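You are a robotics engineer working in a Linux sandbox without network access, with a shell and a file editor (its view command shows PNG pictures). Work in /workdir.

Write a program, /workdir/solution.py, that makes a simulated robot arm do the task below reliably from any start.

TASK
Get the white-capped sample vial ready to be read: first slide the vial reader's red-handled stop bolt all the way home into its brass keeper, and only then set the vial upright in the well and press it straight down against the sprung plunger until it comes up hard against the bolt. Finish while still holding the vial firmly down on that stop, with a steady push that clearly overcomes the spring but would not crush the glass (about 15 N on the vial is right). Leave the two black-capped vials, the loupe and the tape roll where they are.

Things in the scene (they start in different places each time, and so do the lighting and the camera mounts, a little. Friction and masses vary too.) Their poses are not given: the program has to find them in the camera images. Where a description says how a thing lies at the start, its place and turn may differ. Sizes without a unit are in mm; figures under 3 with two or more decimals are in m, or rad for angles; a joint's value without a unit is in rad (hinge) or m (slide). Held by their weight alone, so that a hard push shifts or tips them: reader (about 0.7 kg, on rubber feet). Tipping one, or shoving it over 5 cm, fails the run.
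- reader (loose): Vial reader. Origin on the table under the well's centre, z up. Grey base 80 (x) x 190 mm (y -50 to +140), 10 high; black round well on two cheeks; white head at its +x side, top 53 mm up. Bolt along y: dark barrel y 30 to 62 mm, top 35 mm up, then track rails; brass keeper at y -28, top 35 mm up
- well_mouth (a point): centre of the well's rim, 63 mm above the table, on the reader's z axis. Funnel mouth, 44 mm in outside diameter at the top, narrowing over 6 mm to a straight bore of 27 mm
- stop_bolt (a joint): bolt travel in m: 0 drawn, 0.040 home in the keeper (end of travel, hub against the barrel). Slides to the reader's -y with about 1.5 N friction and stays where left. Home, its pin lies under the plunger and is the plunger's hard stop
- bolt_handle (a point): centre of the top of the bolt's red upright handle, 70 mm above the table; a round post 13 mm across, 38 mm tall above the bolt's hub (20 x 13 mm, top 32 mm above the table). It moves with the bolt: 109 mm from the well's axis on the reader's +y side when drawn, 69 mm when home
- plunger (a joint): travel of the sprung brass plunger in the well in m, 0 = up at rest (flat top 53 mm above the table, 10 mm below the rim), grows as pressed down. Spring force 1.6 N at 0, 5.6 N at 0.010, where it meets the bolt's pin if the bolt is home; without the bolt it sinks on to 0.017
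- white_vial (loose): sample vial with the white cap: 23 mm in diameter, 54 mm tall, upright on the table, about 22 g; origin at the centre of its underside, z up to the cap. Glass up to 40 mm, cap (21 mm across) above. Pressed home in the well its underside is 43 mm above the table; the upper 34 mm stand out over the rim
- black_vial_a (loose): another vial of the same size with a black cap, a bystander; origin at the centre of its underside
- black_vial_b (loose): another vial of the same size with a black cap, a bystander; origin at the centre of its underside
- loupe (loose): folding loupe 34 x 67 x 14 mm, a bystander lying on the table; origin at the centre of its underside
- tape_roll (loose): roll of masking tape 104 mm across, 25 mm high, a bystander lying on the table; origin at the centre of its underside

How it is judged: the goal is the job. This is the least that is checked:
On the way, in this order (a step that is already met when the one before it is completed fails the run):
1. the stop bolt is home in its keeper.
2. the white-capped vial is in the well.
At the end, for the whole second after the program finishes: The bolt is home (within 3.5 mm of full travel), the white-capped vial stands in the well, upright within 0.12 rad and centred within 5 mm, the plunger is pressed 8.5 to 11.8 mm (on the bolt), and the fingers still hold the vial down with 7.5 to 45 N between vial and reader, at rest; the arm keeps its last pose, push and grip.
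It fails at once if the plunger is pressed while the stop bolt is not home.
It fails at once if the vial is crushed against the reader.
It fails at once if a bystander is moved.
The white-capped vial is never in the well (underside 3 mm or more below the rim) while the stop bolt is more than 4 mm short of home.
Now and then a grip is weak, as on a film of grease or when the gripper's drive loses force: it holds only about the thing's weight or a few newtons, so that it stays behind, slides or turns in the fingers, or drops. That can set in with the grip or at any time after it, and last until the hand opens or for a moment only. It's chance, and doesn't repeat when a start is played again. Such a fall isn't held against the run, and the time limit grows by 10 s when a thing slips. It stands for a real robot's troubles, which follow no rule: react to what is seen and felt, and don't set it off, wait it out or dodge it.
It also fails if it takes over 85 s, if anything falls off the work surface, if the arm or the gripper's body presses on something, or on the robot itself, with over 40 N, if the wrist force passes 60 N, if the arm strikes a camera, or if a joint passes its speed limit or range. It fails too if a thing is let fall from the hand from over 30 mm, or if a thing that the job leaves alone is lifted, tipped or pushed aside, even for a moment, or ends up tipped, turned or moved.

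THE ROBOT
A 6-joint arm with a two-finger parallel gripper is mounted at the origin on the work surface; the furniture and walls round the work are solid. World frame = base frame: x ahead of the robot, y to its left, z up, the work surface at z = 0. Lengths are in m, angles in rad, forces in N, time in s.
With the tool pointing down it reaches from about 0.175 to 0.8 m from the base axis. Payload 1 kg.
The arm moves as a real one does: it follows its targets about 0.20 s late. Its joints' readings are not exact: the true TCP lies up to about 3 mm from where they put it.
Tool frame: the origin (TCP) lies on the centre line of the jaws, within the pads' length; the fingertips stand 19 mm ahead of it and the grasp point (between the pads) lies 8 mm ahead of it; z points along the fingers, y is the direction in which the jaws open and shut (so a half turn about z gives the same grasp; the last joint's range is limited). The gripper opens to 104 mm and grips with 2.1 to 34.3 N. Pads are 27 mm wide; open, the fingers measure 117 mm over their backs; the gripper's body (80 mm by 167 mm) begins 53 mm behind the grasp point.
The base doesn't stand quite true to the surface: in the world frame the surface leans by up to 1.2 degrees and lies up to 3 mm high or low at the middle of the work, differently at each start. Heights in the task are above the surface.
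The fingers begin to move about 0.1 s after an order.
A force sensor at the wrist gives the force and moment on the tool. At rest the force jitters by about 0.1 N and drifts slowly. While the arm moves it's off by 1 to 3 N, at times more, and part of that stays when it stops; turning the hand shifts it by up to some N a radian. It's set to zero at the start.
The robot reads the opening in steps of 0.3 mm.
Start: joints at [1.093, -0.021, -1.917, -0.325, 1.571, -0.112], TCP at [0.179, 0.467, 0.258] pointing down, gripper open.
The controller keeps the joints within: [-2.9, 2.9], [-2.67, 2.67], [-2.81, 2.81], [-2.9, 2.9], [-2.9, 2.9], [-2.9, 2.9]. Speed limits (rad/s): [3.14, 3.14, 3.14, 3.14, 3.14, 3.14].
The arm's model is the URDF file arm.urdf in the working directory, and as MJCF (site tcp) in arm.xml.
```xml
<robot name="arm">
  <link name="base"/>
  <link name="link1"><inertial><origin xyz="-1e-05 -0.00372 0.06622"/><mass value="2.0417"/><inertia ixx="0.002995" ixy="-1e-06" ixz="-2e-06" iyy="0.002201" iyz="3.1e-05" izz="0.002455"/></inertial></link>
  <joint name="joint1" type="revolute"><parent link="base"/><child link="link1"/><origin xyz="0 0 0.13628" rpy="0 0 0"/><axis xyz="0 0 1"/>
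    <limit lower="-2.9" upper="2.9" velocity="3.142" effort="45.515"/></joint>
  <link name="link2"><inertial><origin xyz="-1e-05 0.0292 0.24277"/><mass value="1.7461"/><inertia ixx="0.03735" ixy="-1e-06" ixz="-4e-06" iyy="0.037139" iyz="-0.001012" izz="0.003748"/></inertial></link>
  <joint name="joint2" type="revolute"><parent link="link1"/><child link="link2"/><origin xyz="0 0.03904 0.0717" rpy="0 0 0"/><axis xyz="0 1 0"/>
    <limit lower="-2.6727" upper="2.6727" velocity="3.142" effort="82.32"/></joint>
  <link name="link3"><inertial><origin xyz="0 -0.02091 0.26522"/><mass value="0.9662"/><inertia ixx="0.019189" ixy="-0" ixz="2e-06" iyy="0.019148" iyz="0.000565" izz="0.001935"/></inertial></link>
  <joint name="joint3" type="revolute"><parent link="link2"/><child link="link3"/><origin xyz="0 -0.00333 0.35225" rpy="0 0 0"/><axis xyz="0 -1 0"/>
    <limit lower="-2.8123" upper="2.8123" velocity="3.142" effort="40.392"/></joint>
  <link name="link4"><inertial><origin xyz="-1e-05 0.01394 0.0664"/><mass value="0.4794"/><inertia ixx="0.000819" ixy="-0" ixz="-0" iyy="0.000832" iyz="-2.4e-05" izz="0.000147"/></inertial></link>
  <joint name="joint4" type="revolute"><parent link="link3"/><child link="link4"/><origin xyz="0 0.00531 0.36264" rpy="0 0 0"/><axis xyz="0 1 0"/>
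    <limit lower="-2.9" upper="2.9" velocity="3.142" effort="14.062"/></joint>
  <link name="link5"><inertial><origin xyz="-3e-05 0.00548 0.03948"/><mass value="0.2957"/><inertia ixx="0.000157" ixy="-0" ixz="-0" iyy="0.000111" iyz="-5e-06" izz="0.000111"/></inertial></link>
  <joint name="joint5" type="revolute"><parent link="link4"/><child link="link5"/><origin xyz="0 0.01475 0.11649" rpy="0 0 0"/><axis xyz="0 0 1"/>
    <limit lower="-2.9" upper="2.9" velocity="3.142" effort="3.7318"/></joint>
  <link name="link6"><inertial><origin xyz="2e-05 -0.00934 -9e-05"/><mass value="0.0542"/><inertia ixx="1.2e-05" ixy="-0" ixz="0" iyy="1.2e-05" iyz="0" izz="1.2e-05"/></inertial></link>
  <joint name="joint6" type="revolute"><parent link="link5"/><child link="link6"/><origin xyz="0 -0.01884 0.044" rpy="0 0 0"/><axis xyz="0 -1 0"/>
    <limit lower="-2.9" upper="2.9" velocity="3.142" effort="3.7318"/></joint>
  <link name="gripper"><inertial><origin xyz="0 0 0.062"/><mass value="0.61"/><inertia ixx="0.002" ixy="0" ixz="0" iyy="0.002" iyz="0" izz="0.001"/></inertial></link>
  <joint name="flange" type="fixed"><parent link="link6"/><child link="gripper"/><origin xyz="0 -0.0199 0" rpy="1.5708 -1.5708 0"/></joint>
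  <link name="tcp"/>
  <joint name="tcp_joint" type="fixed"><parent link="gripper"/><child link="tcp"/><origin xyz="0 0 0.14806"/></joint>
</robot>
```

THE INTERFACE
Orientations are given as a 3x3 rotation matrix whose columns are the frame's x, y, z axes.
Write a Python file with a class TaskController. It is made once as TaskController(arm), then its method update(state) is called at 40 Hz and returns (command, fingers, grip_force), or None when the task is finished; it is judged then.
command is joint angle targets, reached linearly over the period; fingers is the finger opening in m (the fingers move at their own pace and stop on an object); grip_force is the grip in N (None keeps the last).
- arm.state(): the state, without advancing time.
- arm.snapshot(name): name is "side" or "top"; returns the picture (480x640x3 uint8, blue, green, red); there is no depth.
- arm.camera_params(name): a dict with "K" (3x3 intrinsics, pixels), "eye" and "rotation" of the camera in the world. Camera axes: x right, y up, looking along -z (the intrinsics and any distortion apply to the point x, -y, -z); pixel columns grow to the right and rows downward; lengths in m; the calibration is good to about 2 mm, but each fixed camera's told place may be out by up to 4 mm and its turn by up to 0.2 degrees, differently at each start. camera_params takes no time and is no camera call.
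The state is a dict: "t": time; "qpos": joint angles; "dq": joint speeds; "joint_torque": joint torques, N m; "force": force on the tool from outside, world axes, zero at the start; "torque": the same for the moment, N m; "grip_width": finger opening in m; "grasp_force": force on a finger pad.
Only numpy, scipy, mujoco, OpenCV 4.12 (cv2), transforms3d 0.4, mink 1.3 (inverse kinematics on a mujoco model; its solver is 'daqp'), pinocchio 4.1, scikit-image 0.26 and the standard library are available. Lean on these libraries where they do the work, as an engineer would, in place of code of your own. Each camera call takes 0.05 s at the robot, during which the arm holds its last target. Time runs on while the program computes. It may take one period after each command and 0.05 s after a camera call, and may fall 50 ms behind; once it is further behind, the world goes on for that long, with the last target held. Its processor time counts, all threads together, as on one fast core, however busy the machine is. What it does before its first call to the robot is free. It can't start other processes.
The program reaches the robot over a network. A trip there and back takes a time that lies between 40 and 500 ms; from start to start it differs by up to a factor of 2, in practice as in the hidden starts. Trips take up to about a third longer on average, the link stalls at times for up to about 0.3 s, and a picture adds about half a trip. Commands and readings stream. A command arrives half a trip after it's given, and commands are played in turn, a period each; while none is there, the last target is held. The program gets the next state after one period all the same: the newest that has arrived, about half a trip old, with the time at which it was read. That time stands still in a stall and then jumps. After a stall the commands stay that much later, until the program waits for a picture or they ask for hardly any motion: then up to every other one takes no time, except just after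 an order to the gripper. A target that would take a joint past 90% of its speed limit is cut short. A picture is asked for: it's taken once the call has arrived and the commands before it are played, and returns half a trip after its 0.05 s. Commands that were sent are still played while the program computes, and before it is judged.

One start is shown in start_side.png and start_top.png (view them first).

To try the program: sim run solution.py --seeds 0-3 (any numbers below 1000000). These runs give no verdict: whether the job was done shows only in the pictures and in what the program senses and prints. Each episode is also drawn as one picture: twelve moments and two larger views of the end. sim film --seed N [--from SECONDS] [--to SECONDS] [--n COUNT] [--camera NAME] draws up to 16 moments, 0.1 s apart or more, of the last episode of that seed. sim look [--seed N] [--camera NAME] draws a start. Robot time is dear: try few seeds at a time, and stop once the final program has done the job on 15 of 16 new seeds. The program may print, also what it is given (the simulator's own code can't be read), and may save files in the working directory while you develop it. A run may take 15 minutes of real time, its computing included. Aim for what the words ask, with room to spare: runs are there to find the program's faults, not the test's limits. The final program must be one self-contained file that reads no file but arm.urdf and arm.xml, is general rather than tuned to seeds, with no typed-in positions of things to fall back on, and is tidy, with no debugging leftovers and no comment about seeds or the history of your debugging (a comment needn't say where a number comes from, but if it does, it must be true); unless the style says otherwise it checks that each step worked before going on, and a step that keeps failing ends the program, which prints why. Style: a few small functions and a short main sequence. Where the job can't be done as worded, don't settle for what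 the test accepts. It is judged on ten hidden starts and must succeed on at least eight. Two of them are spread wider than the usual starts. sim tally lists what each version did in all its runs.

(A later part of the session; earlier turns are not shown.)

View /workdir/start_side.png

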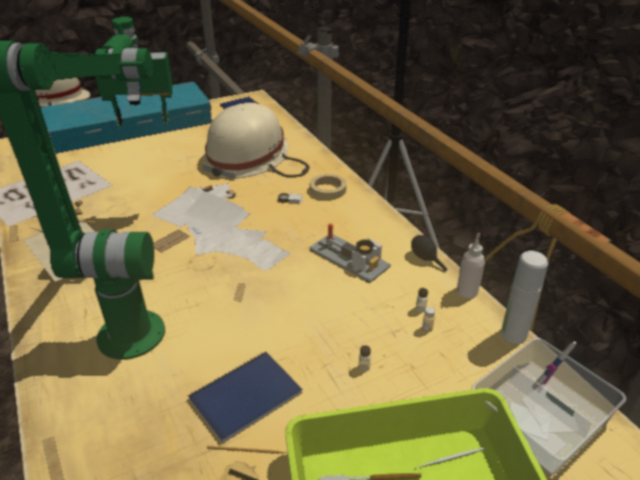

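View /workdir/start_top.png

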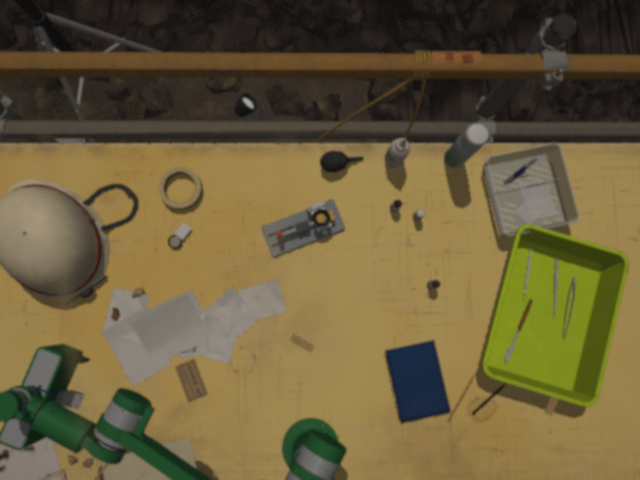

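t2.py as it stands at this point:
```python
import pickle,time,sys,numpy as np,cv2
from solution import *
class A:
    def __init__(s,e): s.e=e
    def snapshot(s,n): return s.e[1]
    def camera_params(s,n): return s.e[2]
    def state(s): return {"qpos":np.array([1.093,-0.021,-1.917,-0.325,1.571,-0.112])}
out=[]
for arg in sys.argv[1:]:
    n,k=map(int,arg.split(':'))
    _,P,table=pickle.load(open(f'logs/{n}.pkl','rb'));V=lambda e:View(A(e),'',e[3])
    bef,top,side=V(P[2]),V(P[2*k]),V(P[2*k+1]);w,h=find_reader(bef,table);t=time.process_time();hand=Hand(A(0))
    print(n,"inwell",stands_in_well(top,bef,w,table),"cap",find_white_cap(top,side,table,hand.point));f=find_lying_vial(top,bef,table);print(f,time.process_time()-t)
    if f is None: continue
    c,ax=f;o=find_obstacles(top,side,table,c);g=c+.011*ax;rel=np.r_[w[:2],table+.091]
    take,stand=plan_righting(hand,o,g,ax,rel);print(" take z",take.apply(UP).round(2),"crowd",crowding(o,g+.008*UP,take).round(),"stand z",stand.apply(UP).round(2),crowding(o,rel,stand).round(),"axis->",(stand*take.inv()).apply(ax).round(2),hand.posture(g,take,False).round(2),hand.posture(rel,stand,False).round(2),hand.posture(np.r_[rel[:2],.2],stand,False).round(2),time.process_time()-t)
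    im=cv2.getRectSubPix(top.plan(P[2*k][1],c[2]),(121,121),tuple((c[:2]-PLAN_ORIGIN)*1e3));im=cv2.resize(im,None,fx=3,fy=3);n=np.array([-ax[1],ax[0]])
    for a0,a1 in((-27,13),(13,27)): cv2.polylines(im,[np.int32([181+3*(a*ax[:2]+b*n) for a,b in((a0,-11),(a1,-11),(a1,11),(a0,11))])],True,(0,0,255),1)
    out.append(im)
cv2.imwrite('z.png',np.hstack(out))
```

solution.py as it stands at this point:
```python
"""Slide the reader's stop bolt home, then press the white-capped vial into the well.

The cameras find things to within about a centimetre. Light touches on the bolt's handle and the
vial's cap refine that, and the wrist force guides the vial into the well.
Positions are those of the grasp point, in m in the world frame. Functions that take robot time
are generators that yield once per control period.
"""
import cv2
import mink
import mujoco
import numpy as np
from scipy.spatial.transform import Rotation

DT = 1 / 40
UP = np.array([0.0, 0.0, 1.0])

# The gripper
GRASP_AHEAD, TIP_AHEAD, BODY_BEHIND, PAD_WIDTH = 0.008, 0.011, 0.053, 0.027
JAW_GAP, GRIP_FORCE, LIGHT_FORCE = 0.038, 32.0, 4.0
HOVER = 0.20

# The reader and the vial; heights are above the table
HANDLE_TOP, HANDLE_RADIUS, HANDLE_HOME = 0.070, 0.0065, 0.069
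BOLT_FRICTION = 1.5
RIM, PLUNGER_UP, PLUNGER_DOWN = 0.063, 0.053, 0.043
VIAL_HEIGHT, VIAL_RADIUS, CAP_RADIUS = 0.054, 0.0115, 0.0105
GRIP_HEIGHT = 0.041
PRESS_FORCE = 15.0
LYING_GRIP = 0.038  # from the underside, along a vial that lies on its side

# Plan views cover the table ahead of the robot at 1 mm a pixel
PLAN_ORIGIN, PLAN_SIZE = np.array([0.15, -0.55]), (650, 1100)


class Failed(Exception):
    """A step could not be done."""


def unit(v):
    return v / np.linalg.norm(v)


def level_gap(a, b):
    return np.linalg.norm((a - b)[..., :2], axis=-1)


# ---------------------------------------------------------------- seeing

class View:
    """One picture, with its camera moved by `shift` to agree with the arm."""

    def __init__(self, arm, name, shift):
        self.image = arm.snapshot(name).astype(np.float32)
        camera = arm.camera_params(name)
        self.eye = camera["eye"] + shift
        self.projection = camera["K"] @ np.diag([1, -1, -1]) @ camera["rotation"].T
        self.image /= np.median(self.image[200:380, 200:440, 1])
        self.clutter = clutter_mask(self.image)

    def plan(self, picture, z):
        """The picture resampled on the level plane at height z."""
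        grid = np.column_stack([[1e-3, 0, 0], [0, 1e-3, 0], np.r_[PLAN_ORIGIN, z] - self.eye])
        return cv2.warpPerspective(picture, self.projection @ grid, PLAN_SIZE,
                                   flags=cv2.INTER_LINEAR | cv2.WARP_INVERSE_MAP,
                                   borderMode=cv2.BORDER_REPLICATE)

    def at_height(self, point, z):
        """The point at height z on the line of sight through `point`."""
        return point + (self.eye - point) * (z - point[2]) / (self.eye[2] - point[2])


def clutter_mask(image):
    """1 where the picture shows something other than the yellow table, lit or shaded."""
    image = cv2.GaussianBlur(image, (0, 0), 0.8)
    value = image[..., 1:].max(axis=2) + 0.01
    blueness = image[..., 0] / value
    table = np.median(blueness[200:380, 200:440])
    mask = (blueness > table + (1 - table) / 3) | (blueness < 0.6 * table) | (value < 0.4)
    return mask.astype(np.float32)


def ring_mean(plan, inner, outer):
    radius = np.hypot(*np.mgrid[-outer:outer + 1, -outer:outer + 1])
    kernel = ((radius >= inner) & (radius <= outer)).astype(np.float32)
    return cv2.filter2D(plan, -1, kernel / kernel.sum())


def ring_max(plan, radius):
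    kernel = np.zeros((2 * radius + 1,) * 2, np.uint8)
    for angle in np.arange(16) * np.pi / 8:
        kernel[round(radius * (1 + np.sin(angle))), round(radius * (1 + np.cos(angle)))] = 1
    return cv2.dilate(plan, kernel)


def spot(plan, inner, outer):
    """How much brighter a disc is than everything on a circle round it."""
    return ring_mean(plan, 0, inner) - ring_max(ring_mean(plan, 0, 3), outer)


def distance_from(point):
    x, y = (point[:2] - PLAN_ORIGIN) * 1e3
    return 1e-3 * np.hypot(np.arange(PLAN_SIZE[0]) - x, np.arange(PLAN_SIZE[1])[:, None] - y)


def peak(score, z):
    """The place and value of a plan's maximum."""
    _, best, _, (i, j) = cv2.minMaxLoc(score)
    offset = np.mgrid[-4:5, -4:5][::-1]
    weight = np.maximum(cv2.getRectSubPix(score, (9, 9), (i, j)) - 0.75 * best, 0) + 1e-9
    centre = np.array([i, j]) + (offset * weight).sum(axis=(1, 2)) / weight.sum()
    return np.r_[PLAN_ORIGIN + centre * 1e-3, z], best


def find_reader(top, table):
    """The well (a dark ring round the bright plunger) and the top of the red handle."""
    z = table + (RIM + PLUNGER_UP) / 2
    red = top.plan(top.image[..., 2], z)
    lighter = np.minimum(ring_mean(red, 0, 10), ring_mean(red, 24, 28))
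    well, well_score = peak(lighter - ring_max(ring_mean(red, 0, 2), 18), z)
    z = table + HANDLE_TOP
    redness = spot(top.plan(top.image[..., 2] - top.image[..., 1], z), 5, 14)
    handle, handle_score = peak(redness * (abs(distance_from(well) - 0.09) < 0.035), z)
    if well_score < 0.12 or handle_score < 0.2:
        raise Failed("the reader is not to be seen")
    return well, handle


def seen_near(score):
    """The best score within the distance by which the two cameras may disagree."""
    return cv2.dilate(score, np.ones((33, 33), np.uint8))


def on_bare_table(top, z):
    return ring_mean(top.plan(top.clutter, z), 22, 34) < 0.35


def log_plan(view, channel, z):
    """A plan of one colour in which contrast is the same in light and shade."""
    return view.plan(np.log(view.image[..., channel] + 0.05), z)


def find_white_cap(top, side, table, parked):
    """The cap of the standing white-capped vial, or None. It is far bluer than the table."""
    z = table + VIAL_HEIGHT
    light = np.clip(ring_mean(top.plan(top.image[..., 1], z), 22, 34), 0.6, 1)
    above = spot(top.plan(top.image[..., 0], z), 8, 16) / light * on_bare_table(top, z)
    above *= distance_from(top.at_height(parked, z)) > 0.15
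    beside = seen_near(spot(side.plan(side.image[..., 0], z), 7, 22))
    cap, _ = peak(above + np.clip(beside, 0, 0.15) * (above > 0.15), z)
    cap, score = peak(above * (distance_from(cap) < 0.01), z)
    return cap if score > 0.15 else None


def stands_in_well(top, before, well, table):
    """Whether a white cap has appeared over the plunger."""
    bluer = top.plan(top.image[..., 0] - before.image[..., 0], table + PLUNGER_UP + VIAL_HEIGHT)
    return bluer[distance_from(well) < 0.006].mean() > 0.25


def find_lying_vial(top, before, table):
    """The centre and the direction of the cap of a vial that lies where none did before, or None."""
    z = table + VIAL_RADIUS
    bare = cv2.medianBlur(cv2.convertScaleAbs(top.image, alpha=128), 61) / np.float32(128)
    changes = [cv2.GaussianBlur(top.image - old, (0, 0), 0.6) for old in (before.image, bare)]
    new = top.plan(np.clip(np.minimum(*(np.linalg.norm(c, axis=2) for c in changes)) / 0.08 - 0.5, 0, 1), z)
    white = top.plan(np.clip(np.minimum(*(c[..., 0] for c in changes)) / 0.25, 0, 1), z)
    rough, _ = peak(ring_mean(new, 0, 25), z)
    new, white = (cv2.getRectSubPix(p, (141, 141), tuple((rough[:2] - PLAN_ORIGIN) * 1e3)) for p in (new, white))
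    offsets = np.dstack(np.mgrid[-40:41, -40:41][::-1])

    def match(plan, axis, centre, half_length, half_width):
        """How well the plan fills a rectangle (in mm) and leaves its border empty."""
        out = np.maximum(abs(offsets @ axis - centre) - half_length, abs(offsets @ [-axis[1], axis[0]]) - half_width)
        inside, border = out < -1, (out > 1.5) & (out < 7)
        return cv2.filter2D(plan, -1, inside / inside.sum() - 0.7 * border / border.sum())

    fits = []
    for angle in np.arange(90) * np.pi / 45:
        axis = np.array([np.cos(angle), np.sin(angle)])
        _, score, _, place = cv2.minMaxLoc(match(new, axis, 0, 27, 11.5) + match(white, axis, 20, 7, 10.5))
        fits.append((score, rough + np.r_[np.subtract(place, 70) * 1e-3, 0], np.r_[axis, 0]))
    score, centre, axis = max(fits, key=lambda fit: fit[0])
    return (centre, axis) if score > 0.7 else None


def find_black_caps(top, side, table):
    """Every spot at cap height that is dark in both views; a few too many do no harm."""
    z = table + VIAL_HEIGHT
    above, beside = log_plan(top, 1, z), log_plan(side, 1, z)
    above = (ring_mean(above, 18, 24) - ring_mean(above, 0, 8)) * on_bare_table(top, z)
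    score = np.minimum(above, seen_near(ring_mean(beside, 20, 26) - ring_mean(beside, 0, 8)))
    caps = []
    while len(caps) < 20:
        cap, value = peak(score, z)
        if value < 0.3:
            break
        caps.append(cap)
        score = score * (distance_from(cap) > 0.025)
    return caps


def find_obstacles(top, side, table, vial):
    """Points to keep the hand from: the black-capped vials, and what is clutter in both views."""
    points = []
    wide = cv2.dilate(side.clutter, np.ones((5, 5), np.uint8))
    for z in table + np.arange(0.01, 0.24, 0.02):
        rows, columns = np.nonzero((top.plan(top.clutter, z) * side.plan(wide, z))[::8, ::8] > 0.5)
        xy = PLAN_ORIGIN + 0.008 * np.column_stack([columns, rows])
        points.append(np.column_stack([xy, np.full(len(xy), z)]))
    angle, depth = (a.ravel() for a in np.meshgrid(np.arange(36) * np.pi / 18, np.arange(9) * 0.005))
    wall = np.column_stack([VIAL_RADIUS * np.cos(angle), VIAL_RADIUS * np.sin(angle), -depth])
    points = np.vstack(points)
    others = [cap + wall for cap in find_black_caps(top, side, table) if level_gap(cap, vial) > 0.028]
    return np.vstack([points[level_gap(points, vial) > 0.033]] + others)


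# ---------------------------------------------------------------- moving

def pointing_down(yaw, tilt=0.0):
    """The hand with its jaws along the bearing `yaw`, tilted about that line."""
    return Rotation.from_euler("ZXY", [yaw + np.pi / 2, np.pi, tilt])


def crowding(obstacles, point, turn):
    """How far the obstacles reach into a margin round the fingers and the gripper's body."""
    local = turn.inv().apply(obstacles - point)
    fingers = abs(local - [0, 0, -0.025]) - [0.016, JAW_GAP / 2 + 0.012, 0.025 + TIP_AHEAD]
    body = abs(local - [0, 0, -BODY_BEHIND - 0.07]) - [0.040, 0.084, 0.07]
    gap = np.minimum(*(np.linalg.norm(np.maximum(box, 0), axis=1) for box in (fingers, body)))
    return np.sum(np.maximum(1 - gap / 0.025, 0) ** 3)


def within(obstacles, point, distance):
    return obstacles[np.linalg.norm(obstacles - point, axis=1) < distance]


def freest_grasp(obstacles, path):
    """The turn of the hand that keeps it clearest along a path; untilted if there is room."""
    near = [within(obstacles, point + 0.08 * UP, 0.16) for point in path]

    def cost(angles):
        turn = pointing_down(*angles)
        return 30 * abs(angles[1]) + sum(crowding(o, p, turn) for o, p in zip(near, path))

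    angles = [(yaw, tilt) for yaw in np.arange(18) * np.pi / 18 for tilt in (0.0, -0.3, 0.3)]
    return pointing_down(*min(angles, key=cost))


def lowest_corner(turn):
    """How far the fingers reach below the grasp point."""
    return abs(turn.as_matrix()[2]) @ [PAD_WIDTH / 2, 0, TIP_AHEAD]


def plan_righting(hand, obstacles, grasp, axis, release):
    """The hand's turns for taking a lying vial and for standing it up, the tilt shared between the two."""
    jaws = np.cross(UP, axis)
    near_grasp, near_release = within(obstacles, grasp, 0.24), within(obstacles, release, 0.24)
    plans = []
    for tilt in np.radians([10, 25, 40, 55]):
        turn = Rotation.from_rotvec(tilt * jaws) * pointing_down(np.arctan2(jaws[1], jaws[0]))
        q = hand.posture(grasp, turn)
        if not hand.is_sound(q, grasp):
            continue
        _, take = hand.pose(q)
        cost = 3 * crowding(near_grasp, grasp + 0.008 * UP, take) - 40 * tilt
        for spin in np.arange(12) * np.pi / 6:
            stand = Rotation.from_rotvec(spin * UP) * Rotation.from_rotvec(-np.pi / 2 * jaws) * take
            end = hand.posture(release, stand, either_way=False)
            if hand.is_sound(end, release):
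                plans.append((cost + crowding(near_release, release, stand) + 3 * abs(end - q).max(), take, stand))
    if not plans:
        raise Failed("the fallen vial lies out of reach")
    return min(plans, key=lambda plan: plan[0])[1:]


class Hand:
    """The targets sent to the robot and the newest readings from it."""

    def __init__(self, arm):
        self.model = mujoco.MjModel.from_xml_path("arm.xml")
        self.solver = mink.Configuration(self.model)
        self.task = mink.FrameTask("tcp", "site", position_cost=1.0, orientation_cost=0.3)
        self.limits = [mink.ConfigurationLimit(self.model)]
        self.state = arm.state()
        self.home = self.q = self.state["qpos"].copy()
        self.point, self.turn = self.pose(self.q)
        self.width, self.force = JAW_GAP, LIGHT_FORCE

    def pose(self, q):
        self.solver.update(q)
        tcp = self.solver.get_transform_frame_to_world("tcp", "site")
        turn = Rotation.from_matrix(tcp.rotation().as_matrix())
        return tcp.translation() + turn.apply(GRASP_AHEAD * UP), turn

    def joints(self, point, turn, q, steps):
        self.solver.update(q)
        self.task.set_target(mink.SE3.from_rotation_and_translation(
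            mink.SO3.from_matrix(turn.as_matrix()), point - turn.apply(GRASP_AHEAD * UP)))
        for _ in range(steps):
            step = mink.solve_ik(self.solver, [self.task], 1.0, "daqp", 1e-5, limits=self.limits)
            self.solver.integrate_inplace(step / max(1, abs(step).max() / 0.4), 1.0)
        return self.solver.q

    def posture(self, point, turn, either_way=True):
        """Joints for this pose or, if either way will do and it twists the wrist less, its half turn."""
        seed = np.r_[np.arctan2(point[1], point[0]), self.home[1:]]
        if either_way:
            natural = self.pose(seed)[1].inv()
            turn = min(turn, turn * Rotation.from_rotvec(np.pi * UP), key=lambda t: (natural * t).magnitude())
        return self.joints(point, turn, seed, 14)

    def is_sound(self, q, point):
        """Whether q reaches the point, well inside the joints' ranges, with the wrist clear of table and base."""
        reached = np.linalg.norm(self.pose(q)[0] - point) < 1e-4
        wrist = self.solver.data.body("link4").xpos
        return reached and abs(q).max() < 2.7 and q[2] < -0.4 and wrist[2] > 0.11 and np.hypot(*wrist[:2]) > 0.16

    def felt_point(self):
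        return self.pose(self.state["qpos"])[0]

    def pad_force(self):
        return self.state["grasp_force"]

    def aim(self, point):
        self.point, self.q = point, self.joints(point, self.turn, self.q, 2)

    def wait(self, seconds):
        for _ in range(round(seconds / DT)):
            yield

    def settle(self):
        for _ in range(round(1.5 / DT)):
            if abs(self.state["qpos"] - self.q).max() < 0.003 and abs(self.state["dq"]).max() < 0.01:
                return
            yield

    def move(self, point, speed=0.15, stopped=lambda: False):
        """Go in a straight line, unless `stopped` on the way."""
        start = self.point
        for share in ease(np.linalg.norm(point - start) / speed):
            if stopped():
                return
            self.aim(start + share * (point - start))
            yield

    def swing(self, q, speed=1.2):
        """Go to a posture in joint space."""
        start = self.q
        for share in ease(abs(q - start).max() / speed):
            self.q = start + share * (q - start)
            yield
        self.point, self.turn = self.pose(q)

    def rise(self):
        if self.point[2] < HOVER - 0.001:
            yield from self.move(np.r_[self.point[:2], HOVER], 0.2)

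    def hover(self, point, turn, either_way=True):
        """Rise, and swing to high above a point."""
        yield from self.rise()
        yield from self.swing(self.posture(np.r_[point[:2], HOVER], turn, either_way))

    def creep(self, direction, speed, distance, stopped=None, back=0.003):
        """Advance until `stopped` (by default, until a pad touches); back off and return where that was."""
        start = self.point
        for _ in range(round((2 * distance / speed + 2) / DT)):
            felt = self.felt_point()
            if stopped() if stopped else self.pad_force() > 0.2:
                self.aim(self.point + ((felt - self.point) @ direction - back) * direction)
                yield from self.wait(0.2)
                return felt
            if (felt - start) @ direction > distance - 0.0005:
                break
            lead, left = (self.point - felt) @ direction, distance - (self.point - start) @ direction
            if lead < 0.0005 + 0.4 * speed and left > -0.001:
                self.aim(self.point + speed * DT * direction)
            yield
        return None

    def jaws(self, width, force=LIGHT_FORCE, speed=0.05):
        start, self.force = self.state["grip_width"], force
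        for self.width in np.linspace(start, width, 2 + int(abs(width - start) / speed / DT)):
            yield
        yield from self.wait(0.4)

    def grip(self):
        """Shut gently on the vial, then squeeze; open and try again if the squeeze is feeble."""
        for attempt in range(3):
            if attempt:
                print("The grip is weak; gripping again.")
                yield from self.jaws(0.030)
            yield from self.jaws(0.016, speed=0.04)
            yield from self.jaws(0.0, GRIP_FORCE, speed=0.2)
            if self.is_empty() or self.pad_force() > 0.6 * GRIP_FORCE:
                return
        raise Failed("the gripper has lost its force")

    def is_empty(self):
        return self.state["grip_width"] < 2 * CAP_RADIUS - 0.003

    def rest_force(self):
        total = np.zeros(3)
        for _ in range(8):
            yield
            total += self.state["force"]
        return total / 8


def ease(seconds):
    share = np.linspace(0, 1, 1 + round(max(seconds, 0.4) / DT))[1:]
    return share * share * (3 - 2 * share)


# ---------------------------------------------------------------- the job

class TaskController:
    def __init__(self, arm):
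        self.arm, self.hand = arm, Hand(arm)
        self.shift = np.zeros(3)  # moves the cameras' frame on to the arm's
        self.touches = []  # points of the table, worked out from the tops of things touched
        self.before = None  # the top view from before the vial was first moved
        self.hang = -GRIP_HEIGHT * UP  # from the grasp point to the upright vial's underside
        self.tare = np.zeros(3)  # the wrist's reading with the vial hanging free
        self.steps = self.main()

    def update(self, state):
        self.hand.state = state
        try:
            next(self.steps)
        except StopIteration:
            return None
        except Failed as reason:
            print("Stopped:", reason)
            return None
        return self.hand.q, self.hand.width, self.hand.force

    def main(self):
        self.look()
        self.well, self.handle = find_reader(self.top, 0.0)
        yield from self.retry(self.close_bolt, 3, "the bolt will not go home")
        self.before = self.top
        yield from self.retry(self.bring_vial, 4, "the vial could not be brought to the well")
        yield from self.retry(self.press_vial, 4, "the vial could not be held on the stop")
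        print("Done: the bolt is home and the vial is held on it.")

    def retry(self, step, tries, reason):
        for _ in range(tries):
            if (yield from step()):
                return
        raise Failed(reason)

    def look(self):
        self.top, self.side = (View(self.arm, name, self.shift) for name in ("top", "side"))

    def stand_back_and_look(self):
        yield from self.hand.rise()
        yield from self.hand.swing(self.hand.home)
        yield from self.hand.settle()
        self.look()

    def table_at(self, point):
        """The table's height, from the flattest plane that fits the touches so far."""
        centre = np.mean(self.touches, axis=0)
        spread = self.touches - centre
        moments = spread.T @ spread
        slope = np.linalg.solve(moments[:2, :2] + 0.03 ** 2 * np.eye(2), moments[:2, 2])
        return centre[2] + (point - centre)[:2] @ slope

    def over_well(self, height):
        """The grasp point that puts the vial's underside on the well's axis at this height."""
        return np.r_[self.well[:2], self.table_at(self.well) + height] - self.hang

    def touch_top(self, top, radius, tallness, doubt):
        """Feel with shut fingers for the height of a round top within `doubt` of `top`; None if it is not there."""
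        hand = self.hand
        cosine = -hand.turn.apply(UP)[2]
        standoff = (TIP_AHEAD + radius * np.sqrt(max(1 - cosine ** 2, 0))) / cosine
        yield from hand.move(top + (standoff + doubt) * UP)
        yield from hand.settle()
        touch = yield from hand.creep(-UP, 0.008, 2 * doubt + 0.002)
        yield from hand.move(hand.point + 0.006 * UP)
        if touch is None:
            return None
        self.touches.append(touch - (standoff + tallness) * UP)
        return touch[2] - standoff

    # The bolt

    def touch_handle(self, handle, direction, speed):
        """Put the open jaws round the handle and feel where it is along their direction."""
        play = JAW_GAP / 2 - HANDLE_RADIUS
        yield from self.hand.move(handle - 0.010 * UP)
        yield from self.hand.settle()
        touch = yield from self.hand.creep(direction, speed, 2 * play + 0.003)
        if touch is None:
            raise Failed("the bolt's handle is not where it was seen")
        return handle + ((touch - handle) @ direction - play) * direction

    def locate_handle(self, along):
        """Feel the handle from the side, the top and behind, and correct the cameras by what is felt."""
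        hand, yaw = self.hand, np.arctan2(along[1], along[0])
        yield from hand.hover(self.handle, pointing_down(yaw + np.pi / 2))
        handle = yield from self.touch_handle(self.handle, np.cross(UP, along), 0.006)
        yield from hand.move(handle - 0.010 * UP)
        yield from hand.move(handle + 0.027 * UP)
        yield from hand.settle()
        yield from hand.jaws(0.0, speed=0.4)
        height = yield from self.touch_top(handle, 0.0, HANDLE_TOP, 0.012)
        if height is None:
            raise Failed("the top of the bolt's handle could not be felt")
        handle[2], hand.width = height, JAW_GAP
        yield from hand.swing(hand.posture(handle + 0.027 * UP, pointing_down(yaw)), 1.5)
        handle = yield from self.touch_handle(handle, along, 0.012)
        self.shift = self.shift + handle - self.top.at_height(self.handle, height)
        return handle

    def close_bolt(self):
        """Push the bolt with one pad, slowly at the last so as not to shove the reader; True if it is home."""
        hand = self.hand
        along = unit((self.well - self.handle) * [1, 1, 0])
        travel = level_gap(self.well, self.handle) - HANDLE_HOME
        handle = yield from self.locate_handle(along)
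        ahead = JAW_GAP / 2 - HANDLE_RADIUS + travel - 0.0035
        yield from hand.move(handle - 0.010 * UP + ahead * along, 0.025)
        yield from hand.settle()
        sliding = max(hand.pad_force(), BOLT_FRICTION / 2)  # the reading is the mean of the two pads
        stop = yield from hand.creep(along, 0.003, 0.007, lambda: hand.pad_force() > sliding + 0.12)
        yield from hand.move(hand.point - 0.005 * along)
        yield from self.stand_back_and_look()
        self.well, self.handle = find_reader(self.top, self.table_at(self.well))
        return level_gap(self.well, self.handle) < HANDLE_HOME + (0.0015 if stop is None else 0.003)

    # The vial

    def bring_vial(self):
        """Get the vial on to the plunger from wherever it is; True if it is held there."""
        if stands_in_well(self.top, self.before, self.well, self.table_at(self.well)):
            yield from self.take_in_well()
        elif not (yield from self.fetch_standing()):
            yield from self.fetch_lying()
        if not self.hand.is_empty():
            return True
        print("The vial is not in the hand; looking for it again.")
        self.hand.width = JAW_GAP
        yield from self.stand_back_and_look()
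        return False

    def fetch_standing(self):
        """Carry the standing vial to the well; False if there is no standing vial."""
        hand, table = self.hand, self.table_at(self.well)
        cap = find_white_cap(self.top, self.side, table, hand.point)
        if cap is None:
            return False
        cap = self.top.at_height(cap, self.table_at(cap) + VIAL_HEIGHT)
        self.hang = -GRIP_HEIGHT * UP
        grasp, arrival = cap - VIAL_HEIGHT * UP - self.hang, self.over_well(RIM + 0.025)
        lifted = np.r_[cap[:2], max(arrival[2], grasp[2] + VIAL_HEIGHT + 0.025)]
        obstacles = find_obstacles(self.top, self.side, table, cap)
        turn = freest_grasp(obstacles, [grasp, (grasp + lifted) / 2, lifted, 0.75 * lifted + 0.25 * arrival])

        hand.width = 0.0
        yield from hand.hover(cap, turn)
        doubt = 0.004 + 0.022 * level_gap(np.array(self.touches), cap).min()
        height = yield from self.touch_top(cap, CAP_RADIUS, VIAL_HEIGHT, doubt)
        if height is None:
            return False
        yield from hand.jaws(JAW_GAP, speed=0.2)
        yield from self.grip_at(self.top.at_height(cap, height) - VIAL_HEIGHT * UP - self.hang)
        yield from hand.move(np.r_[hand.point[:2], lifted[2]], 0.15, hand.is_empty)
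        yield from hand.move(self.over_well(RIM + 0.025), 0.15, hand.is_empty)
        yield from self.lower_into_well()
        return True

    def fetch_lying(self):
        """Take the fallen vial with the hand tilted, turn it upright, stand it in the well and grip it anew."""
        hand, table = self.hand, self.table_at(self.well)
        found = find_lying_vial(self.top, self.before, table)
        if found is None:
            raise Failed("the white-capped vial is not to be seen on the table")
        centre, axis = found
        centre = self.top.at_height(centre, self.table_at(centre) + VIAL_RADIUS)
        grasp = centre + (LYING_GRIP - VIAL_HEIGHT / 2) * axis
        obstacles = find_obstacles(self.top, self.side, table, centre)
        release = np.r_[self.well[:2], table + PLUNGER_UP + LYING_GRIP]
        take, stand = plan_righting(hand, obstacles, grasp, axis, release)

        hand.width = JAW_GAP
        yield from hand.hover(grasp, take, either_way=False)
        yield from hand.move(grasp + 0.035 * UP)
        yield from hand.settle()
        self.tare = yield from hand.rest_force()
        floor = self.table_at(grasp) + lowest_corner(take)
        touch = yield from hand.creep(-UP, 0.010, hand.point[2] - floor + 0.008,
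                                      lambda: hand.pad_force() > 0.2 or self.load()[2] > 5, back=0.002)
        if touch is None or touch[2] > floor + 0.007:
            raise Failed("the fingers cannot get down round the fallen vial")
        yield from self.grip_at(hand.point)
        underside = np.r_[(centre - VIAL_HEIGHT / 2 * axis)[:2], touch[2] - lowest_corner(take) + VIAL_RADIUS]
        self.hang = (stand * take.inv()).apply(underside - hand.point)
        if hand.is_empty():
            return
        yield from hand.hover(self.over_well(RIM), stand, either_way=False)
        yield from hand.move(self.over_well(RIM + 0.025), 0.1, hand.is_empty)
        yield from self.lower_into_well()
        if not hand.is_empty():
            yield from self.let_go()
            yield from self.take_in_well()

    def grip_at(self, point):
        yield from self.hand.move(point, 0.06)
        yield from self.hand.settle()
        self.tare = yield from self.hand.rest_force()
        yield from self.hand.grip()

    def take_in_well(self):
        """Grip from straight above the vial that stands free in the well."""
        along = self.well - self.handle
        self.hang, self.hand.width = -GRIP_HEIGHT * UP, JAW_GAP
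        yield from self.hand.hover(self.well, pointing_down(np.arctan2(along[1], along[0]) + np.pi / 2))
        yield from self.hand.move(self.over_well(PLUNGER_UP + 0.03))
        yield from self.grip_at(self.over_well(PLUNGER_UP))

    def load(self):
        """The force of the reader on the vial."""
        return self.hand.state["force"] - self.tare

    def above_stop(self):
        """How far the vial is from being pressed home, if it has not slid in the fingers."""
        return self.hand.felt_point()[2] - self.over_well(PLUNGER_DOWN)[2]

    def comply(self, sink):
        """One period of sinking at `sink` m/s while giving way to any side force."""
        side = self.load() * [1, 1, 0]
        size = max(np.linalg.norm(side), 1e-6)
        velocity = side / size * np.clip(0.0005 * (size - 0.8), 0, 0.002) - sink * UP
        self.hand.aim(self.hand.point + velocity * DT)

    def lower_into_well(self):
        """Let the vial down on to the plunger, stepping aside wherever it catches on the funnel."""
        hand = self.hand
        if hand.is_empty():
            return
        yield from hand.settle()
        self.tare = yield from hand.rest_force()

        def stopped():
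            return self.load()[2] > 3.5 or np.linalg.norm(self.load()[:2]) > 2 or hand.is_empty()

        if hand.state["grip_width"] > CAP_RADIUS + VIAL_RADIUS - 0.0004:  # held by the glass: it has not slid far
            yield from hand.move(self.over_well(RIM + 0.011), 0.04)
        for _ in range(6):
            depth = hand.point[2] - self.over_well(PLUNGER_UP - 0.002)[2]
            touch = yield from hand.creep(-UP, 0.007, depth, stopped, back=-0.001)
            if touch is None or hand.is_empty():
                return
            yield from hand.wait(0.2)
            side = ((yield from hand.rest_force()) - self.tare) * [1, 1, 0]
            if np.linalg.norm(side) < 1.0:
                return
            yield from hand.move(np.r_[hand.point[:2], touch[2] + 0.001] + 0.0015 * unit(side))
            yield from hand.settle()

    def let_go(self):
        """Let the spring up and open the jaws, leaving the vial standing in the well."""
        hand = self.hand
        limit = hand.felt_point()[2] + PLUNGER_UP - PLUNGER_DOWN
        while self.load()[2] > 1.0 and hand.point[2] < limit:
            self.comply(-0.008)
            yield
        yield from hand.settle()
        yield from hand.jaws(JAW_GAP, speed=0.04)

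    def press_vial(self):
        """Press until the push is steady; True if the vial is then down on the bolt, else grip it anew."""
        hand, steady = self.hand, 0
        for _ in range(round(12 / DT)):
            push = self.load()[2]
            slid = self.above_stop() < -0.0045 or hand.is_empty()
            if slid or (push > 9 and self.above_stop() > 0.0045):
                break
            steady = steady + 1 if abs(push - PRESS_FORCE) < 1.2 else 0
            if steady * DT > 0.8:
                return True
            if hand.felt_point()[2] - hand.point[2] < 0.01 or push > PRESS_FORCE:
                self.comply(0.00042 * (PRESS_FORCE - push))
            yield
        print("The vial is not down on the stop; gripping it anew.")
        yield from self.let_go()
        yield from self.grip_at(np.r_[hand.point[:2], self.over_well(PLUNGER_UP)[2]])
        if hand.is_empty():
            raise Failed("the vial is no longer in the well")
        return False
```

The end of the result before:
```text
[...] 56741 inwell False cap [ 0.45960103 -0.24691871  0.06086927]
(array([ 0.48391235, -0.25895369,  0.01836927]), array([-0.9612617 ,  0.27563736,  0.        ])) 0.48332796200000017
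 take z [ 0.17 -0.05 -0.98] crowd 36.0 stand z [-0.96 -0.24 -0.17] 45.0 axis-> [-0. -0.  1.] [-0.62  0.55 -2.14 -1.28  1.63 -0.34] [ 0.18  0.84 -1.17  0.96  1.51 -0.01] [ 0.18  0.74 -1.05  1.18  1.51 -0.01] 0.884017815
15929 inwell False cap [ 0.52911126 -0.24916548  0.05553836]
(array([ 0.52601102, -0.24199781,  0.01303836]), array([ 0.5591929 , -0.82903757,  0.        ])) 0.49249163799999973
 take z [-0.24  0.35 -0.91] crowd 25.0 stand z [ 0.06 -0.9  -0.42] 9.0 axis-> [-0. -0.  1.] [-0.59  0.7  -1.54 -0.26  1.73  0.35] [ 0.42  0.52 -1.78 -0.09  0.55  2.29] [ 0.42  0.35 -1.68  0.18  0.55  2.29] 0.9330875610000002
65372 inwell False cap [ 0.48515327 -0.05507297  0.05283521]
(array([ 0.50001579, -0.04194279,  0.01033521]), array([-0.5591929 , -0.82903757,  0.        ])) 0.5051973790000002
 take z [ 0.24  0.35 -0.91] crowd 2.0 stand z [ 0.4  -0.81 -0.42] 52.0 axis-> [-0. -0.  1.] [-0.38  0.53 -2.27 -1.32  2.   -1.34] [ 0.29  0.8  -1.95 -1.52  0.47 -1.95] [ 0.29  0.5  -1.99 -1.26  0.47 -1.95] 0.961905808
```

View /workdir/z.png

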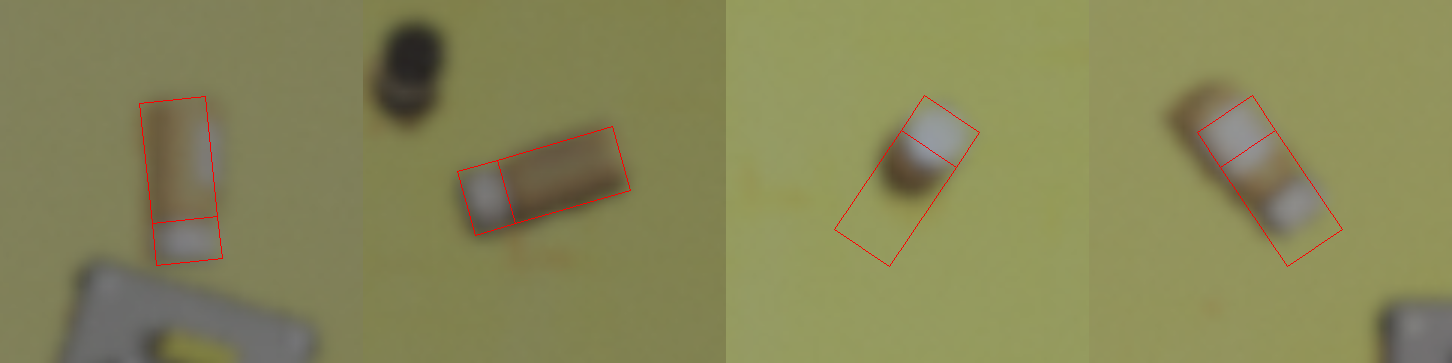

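```bash
cd /workdir; python - <<'E'
s=open('solution.py').read()
a=s.index('    def match(plan');b=s.index('def find_black_caps')
s=s[:a]+'''    def patch(axis, start, end, half_width):
        """An averaging kernel over a stretch of the vial, in mm from its centre."""
        along, across = offsets @ axis, offsets @ [-axis[1], axis[0]]
        inside = (along > start) & (along < end) & (abs(across) < half_width)
        return inside / inside.sum()

    fits = []
    for angle in np.arange(90) * np.pi / 45:
        axis = np.array([np.cos(angle), np.sin(angle)])
        outline = 2 * patch(axis, -27, 27, 11) - 1.5 * patch(axis, -33, 33, 17)
        ends = 0.5 * (patch(axis, -26, -18, 9) - patch(axis, 29, 35, 9))  # tells the cap from the label
        cap = 1.5 * (patch(axis, 14, 26, 9) - patch(axis, 8, 33, 16))
        _, score, _, place = cv2.minMaxLoc(cv2.filter2D(new, -1, outline + ends) + cv2.filter2D(white, -1, cap))
        fits.append((score, rough + np.r_[np.subtract(place, 70) * 1e-3, 0], np.r_[axis, 0]))
    score, centre, axis = max(fits, key=lambda fit: fit[0])
    print("score",score)
    return (centre, axis) if score > 0.9 else None


'''+s[b:]
s=s.replace('''# ---------------------------------------------------------------- moving''','''def with_reader(obstacles, well, handle, table):
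    """The obstacles with the reader's known shape in place of its silhouettes."""
    y = unit((handle - well) * [1, 1, 0])
    frame, origin = np.array([np.cross(y, UP), y, UP]), np.r_[well[:2], table]
    local = (obstacles - origin) @ frame.T
    elsewhere = (abs(local[:, 0]) > 0.05) | (abs(local[:, 1] - 0.045) > 0.105)
    boxes = [np.mgrid[-40:41:5, -50:141:5, 10:11], np.mgrid[-26:39:8, -32:33:8, 23:64:10],
             np.mgrid[-8:9:8, 32:81:8, 25:36:10], np.mgrid[-6:7:6, 63:76:6, 40:71:5]]
    return np.vstack([obstacles[elsewhere]] + [origin + 1e-3 * box.reshape(3, -1).T @ frame for box in boxes])


# ---------------------------------------------------------------- moving''')
s=s.replace("obstacles = find_obstacles(self.top, self.side, table, cap)","obstacles = self.obstacles(cap)").replace("obstacles = find_obstacles(self.top, self.side, table, centre)","obstacles = self.obstacles(centre)")
s=s.replace('''    def over_well(self''','''    def obstacles(self, vial):
        table = self.table_at(self.well)
        return with_reader(find_obstacles(self.top, self.side, table, vial), self.well, self.handle, table)

    def over_well(self''')
s=s.replace("np.radians([10, 25, 40, 55])","np.radians([0, 15, 30, 45, 55])")
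s=s.replace('''    def rise(self):
        if self.point[2] < HOVER - 0.001:
            yield from self.move(np.r_[self.point[:2], HOVER], 0.2)''','''    def rise(self, height=HOVER):
        if self.point[2] < height - 0.001:
            yield from self.move(np.r_[self.point[:2], height], 0.2)''').replace('''either_way=True):
        """Rise, and swing to high above a point."""
        yield from self.rise()
        yield from self.swing(self.posture(np.r_[point[:2], HOVER], turn, either_way))''','''either_way=True, height=HOVER):
        """Rise, and swing to high above a point."""
        yield from self.rise(height)
        yield from self.swing(self.posture(np.r_[point[:2], height], turn, either_way))''').replace("stand, either_way=False)\n        yield from hand.move(self.over_well(RIM + 0.025), 0.1,","stand, either_way=False, height=HOVER + 0.06)\n        yield from hand.move(self.over_well(RIM + 0.025), 0.15,")
open('solution.py','w').write(s)
t=open('t2.py').read()
t=t.replace("o=find_obstacles(top,side,table,c)","o=with_reader(find_obstacles(top,side,table,c),w,h,table)").replace("    im=cv2.getRect","""    q0=hand.posture(np.r_[g[:2],.26],take,False);q1=hand.posture(np.r_[rel[:2],.26],stand,False);S=[hand.pose(q0+u*(q1-q0)) for u in np.linspace(0,1,9)];print("  swing z",[round(p[2],2) for p,_ in S],[round(crowding(o,*x)) for x in S])
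    im=cv2.getRect""")
open('t2.py','w').write(t)
E
python t2.py 19700:2 56741:2 15929:3 65372:2
```

View /workdir/z.png

```text
19700 inwell False cap [ 0.53674976 -0.06665605  0.05820776]
score 1.9529006481170654
(array([ 0.53799776, -0.08596068,  0.01570776]), array([0.17364818, 0.98480775, 0.        ])) 0.4630080750000001
 take z [-0.04 -0.25 -0.97] crowd 93.0 stand z [-0.17 -0.95 -0.26] 25.0 axis-> [-0. -0.  1.] [-0.15  0.56 -2.   -0.98  1.31 -1.54] [ 0.22  0.63 -1.57  0.33  0.47  2.58] [ 0.22  0.49 -1.47  0.57  0.47  2.58] 0.8697526280000001
  swing z [np.float64(0.26), np.float64(0.25), np.float64(0.24), np.float64(0.24), np.float64(0.24), np.float64(0.24), np.float64(0.25), np.float64(0.25), np.float64(0.26)] [0, 0, 0, 0, 0, 0, 0, 0, 0]
56741 inwell False cap [ 0.45960103 -0.24691871  0.06086927]
score 1.7189117670059204
(array([ 0.48191235, -0.25695369,  0.01836927]), array([-0.99026807,  0.1391731 ,  0.        ])) 0.45841727799999976
 take z [ 0. -0. -1.] crowd 29.0 stand z [-0.37  0.93 -0.  ] 11.0 axis-> [ 0. -0.  1.] [-0.6   0.51 -2.05 -0.99  1.57 -0.46] [-0.24  0.63 -1.64  0.87  2.52 -0.  ] [-0.24  0.47 -1.56  1.11  2.52 -0.  ] 0.8357647289999997
  swing z [np.float64(0.26), np.float64(0.23), np.float64(0.21), np.float64(0.21), np.float64(0.21), np.float64(0.21), np.float64(0.23), np.float64(0.24), np.float64(0.26)] [0, 0, 0, 0, 0, 0, 0, 0, 0]
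15929 inwell False cap [ 0.52911126 -0.24916548  0.05553836]
score 1.4024600982666016
(array([ 0.52601102, -0.24299781,  0.01303836]), array([ 0.5591929 , -0.82903757,  0.        ])) 0.44839068400000004
 take z [-0.14  0.21 -0.97] crowd 3.0 stand z [ 0.07 -0.96 -0.26] 22.0 axis-> [ 0. -0.  1.] [-0.57  0.64 -1.69 -0.52  1.67  0.39] [ 0.44  0.6  -1.64  0.27  0.45  2.56] [ 0.44  0.45 -1.54  0.52  0.45  2.56] 0.834676252
  swing z [np.float64(0.26), np.float64(0.24), np.float64(0.24), np.float64(0.23), np.float64(0.23), np.float64(0.24), np.float64(0.24), np.float64(0.25), np.float64(0.26)] [0, 0, 0, 7, 19, 1, 0, 0, 0]
65372 inwell False cap [ 0.48515327 -0.05507297  0.05283521]
score 1.9862723350524902
(array([ 0.49601579, -0.04894279,  0.01033521]), array([0.66913061, 0.74314483, 0.        ])) 0.4500720189999994
 take z [-0.17 -0.19 -0.97] crowd 20.0 stand z [ 0.3  -0.92 -0.26] 27.0 axis-> [0. 0. 1.] [-0.11  0.49 -2.03 -0.8   1.36 -0.93] [ 0.31  0.76 -1.91 -1.12  0.26  1.56] [ 0.31  0.49 -1.93 -0.85  0.26  1.56] 0.8519777
  swing z [np.float64(0.26), np.float64(0.25), np.float64(0.24), np.float64(0.24), np.float64(0.24), np.float64(0.24), np.float64(0.25), np.float64(0.25), np.float64(0.26)] [0, 0, 0, 4, 6, 0, 0, 0, 3]
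```

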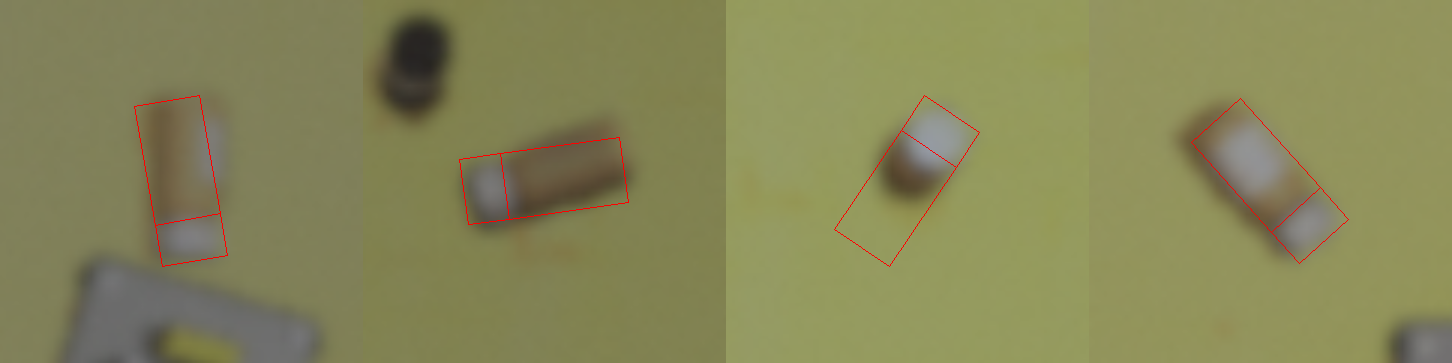

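```bash
cd /workdir; python - <<'E'
s=open('solution.py').read()
s=s.replace("/ 0.08 - 0.5, 0, 1)","/ 0.12 - 0.3, 0, 1)").replace("2 * patch(axis, -27, 27, 11) - 1.5 * patch(axis, -33, 33, 17)","3 * patch(axis, -29, 29, 13) - 3 * patch(axis, -35, 35, 19)").replace("patch(axis, 29, 35, 9)","patch(axis, 31, 37, 9)").replace("patch(axis, -26, -18, 9)","patch(axis, -24, -17, 7)")
open('solution.py','w').write(s)
E
python t2.py 19700:2 56741:2 15929:3 65372:2 | grep -e score -e array; sed -i '/print("score"/d' solution.py; cat solution.py logtail.py drop.py > dev.py; sim run dev.py --seeds 6,7,9
```

View /workdir/z.png

```text
score 1.9872081279754639
(array([ 0.53802926, -0.08705034,  0.01570776]), array([0.10452846, 0.9945219 , 0.        ])) 0.5128963979999999
score 1.9238879680633545
(array([ 0.4829765 , -0.25800509,  0.01836927]), array([-0.9612617 ,  0.27563736,  0.        ])) 0.504245155
score 1.4324681758880615
(array([ 0.52500924, -0.24299694,  0.01303836]), array([ 0.61566148, -0.78801075,  0.        ])) 0.49976821199999977
score 1.9918190240859985
(array([ 0.49303287, -0.04698302,  0.01033521]), array([0.76604444, 0.64278761, 0.        ])) 0.5028361060000002
seed 6: stopped at 22.76 s: the program stopped with an error, or used up its computing time (22.76 s, 0.64 s of it while the program computed)
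  peaks (forces smoothed over 0.04 s; joint_speed as a share of its limit): {'wrist_N': 8.2, 'joint_speed': 0.67}
  printed:
    Traceback (most recent call last):
      File "/workdir/dev.py", line 740, in update
        return s.inject(w,st,out)
               ~~~~~~~~^^^^^^^^^^
      File "/workdir/dev.py", line 745, in _inj
        if "bring_vial" in w and "move" in w and "grip" not in w and s.hand.holds_vial() and s.t0 is None:
                                                                     ^^^^^^^^^^^^^^^^^
    AttributeError: 'Hand' object has no attribute 'holds_vial'
      0.0 close_bolt p [176.6 465.6 246.8] load [0. 0. 0.] w 103.9 pad 0.0 under 0.0 well [533.2  -5.8] gap 99.0
     18.0 close_bolt/stand_back_and_look p [517.2  53.9  64.8] load [ 2.4 -2.9  0. ] w 38.0 pad 0.0 under 19.6 well [533.2  -5.8] gap 99.0
     20.3 bring_vial p [177.  465.3 246.6] load [-0.2  0.2  0.2] w 38.0 pad 0.0 under 201.4 well [534.6  -2.5] gap 68.7
seed 7: stopped at 21.24 s: the program stopped with an error, or used up its computing time (21.24 s, 0.68 s of it while the program computed)
  peaks (forces smoothed over 0.04 s; joint_speed as a share of its limit): {'wrist_N': 5.04, 'joint_speed': 0.68}
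  printed:
    Traceback (most recent call last):
      File "/workdir/dev.py", line 740, in update
        return s.inject(w,st,out)
               ~~~~~~~~^^^^^^^^^^
      File "/workdir/dev.py", line 745, in _inj
        if "bring_vial" in w and "move" in w and "grip" not in w and s.hand.holds_vial() and s.t0 is None:
                                                                     ^^^^^^^^^^^^^^^^^
    AttributeError: 'Hand' object has no attribute 'holds_vial'
      0.0 close_bolt p [179.1 465.9 248. ] load [0. 0. 0.] w 103.9 pad 0.0 under 0.0 well [411.7 119.1] gap 105.3
     16.9 close_bolt/stand_back_and_look p [428.8 178.5  67.1] load [-1.3 -3.7 -0.1] w 38.0 pad 0.0 under 19.2 well [411.7 119.1] gap 105.3
     18.9 bring_vial p [179.9 465.5 247.9] load [-0.1  0.   0.1] w 38.0 pad 0.0 under 200.1 well [412.5 121.7] gap 67.6
seed 9: stopped at 21.92 s: the program stopped with an error, or used up its computing time (21.92 s, 0.68 s of it while the program computed)
  peaks (forces smoothed over 0.04 s; joint_speed as a share of its limit): {'wrist_N': 5.48, 'joint_speed': 0.67}
  printed:
    Traceback (most recent call last):
      File "/workdir/dev.py", line 740, in update
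        return s.inject(w,st,out)
               ~~~~~~~~^^^^^^^^^^
      File "/workdir/dev.py", line 745, in _inj
        if "bring_vial" in w and "move" in w and "grip" not in w and s.hand.holds_vial() and s.t0 is None:
                                                                     ^^^^^^^^^^^^^^^^^
    AttributeError: 'Hand' object has no attribute 'holds_vial'
      0.0 close_bolt p [177.1 466.6 248. ] load [0. 0. 0.] w 103.9 pad 0.0 under 0.0 well [583.   46.8] gap 101.2
     17.6 close_bolt/stand_back_and_look p [579.8 104.4  59.1] load [-2.7 -3.1 -0.2] w 38.0 pad 0.0 under 19.2 well [583.   46.8] gap 101.2
     19.7 bring_vial p [178.  466.8 248.2] load [-0.1 -0.3  0. ] w 38.0 pad 0.0 under 208.4 well [580.6  47.8] gap 68.3
seed 6 drawn, picture: /workdir/pics/film_36_6.png
seed 7 drawn, picture: /workdir/pics/film_36_7.png
seed 9 drawn, picture: /workdir/pics/film_36_9.png
3 run
```

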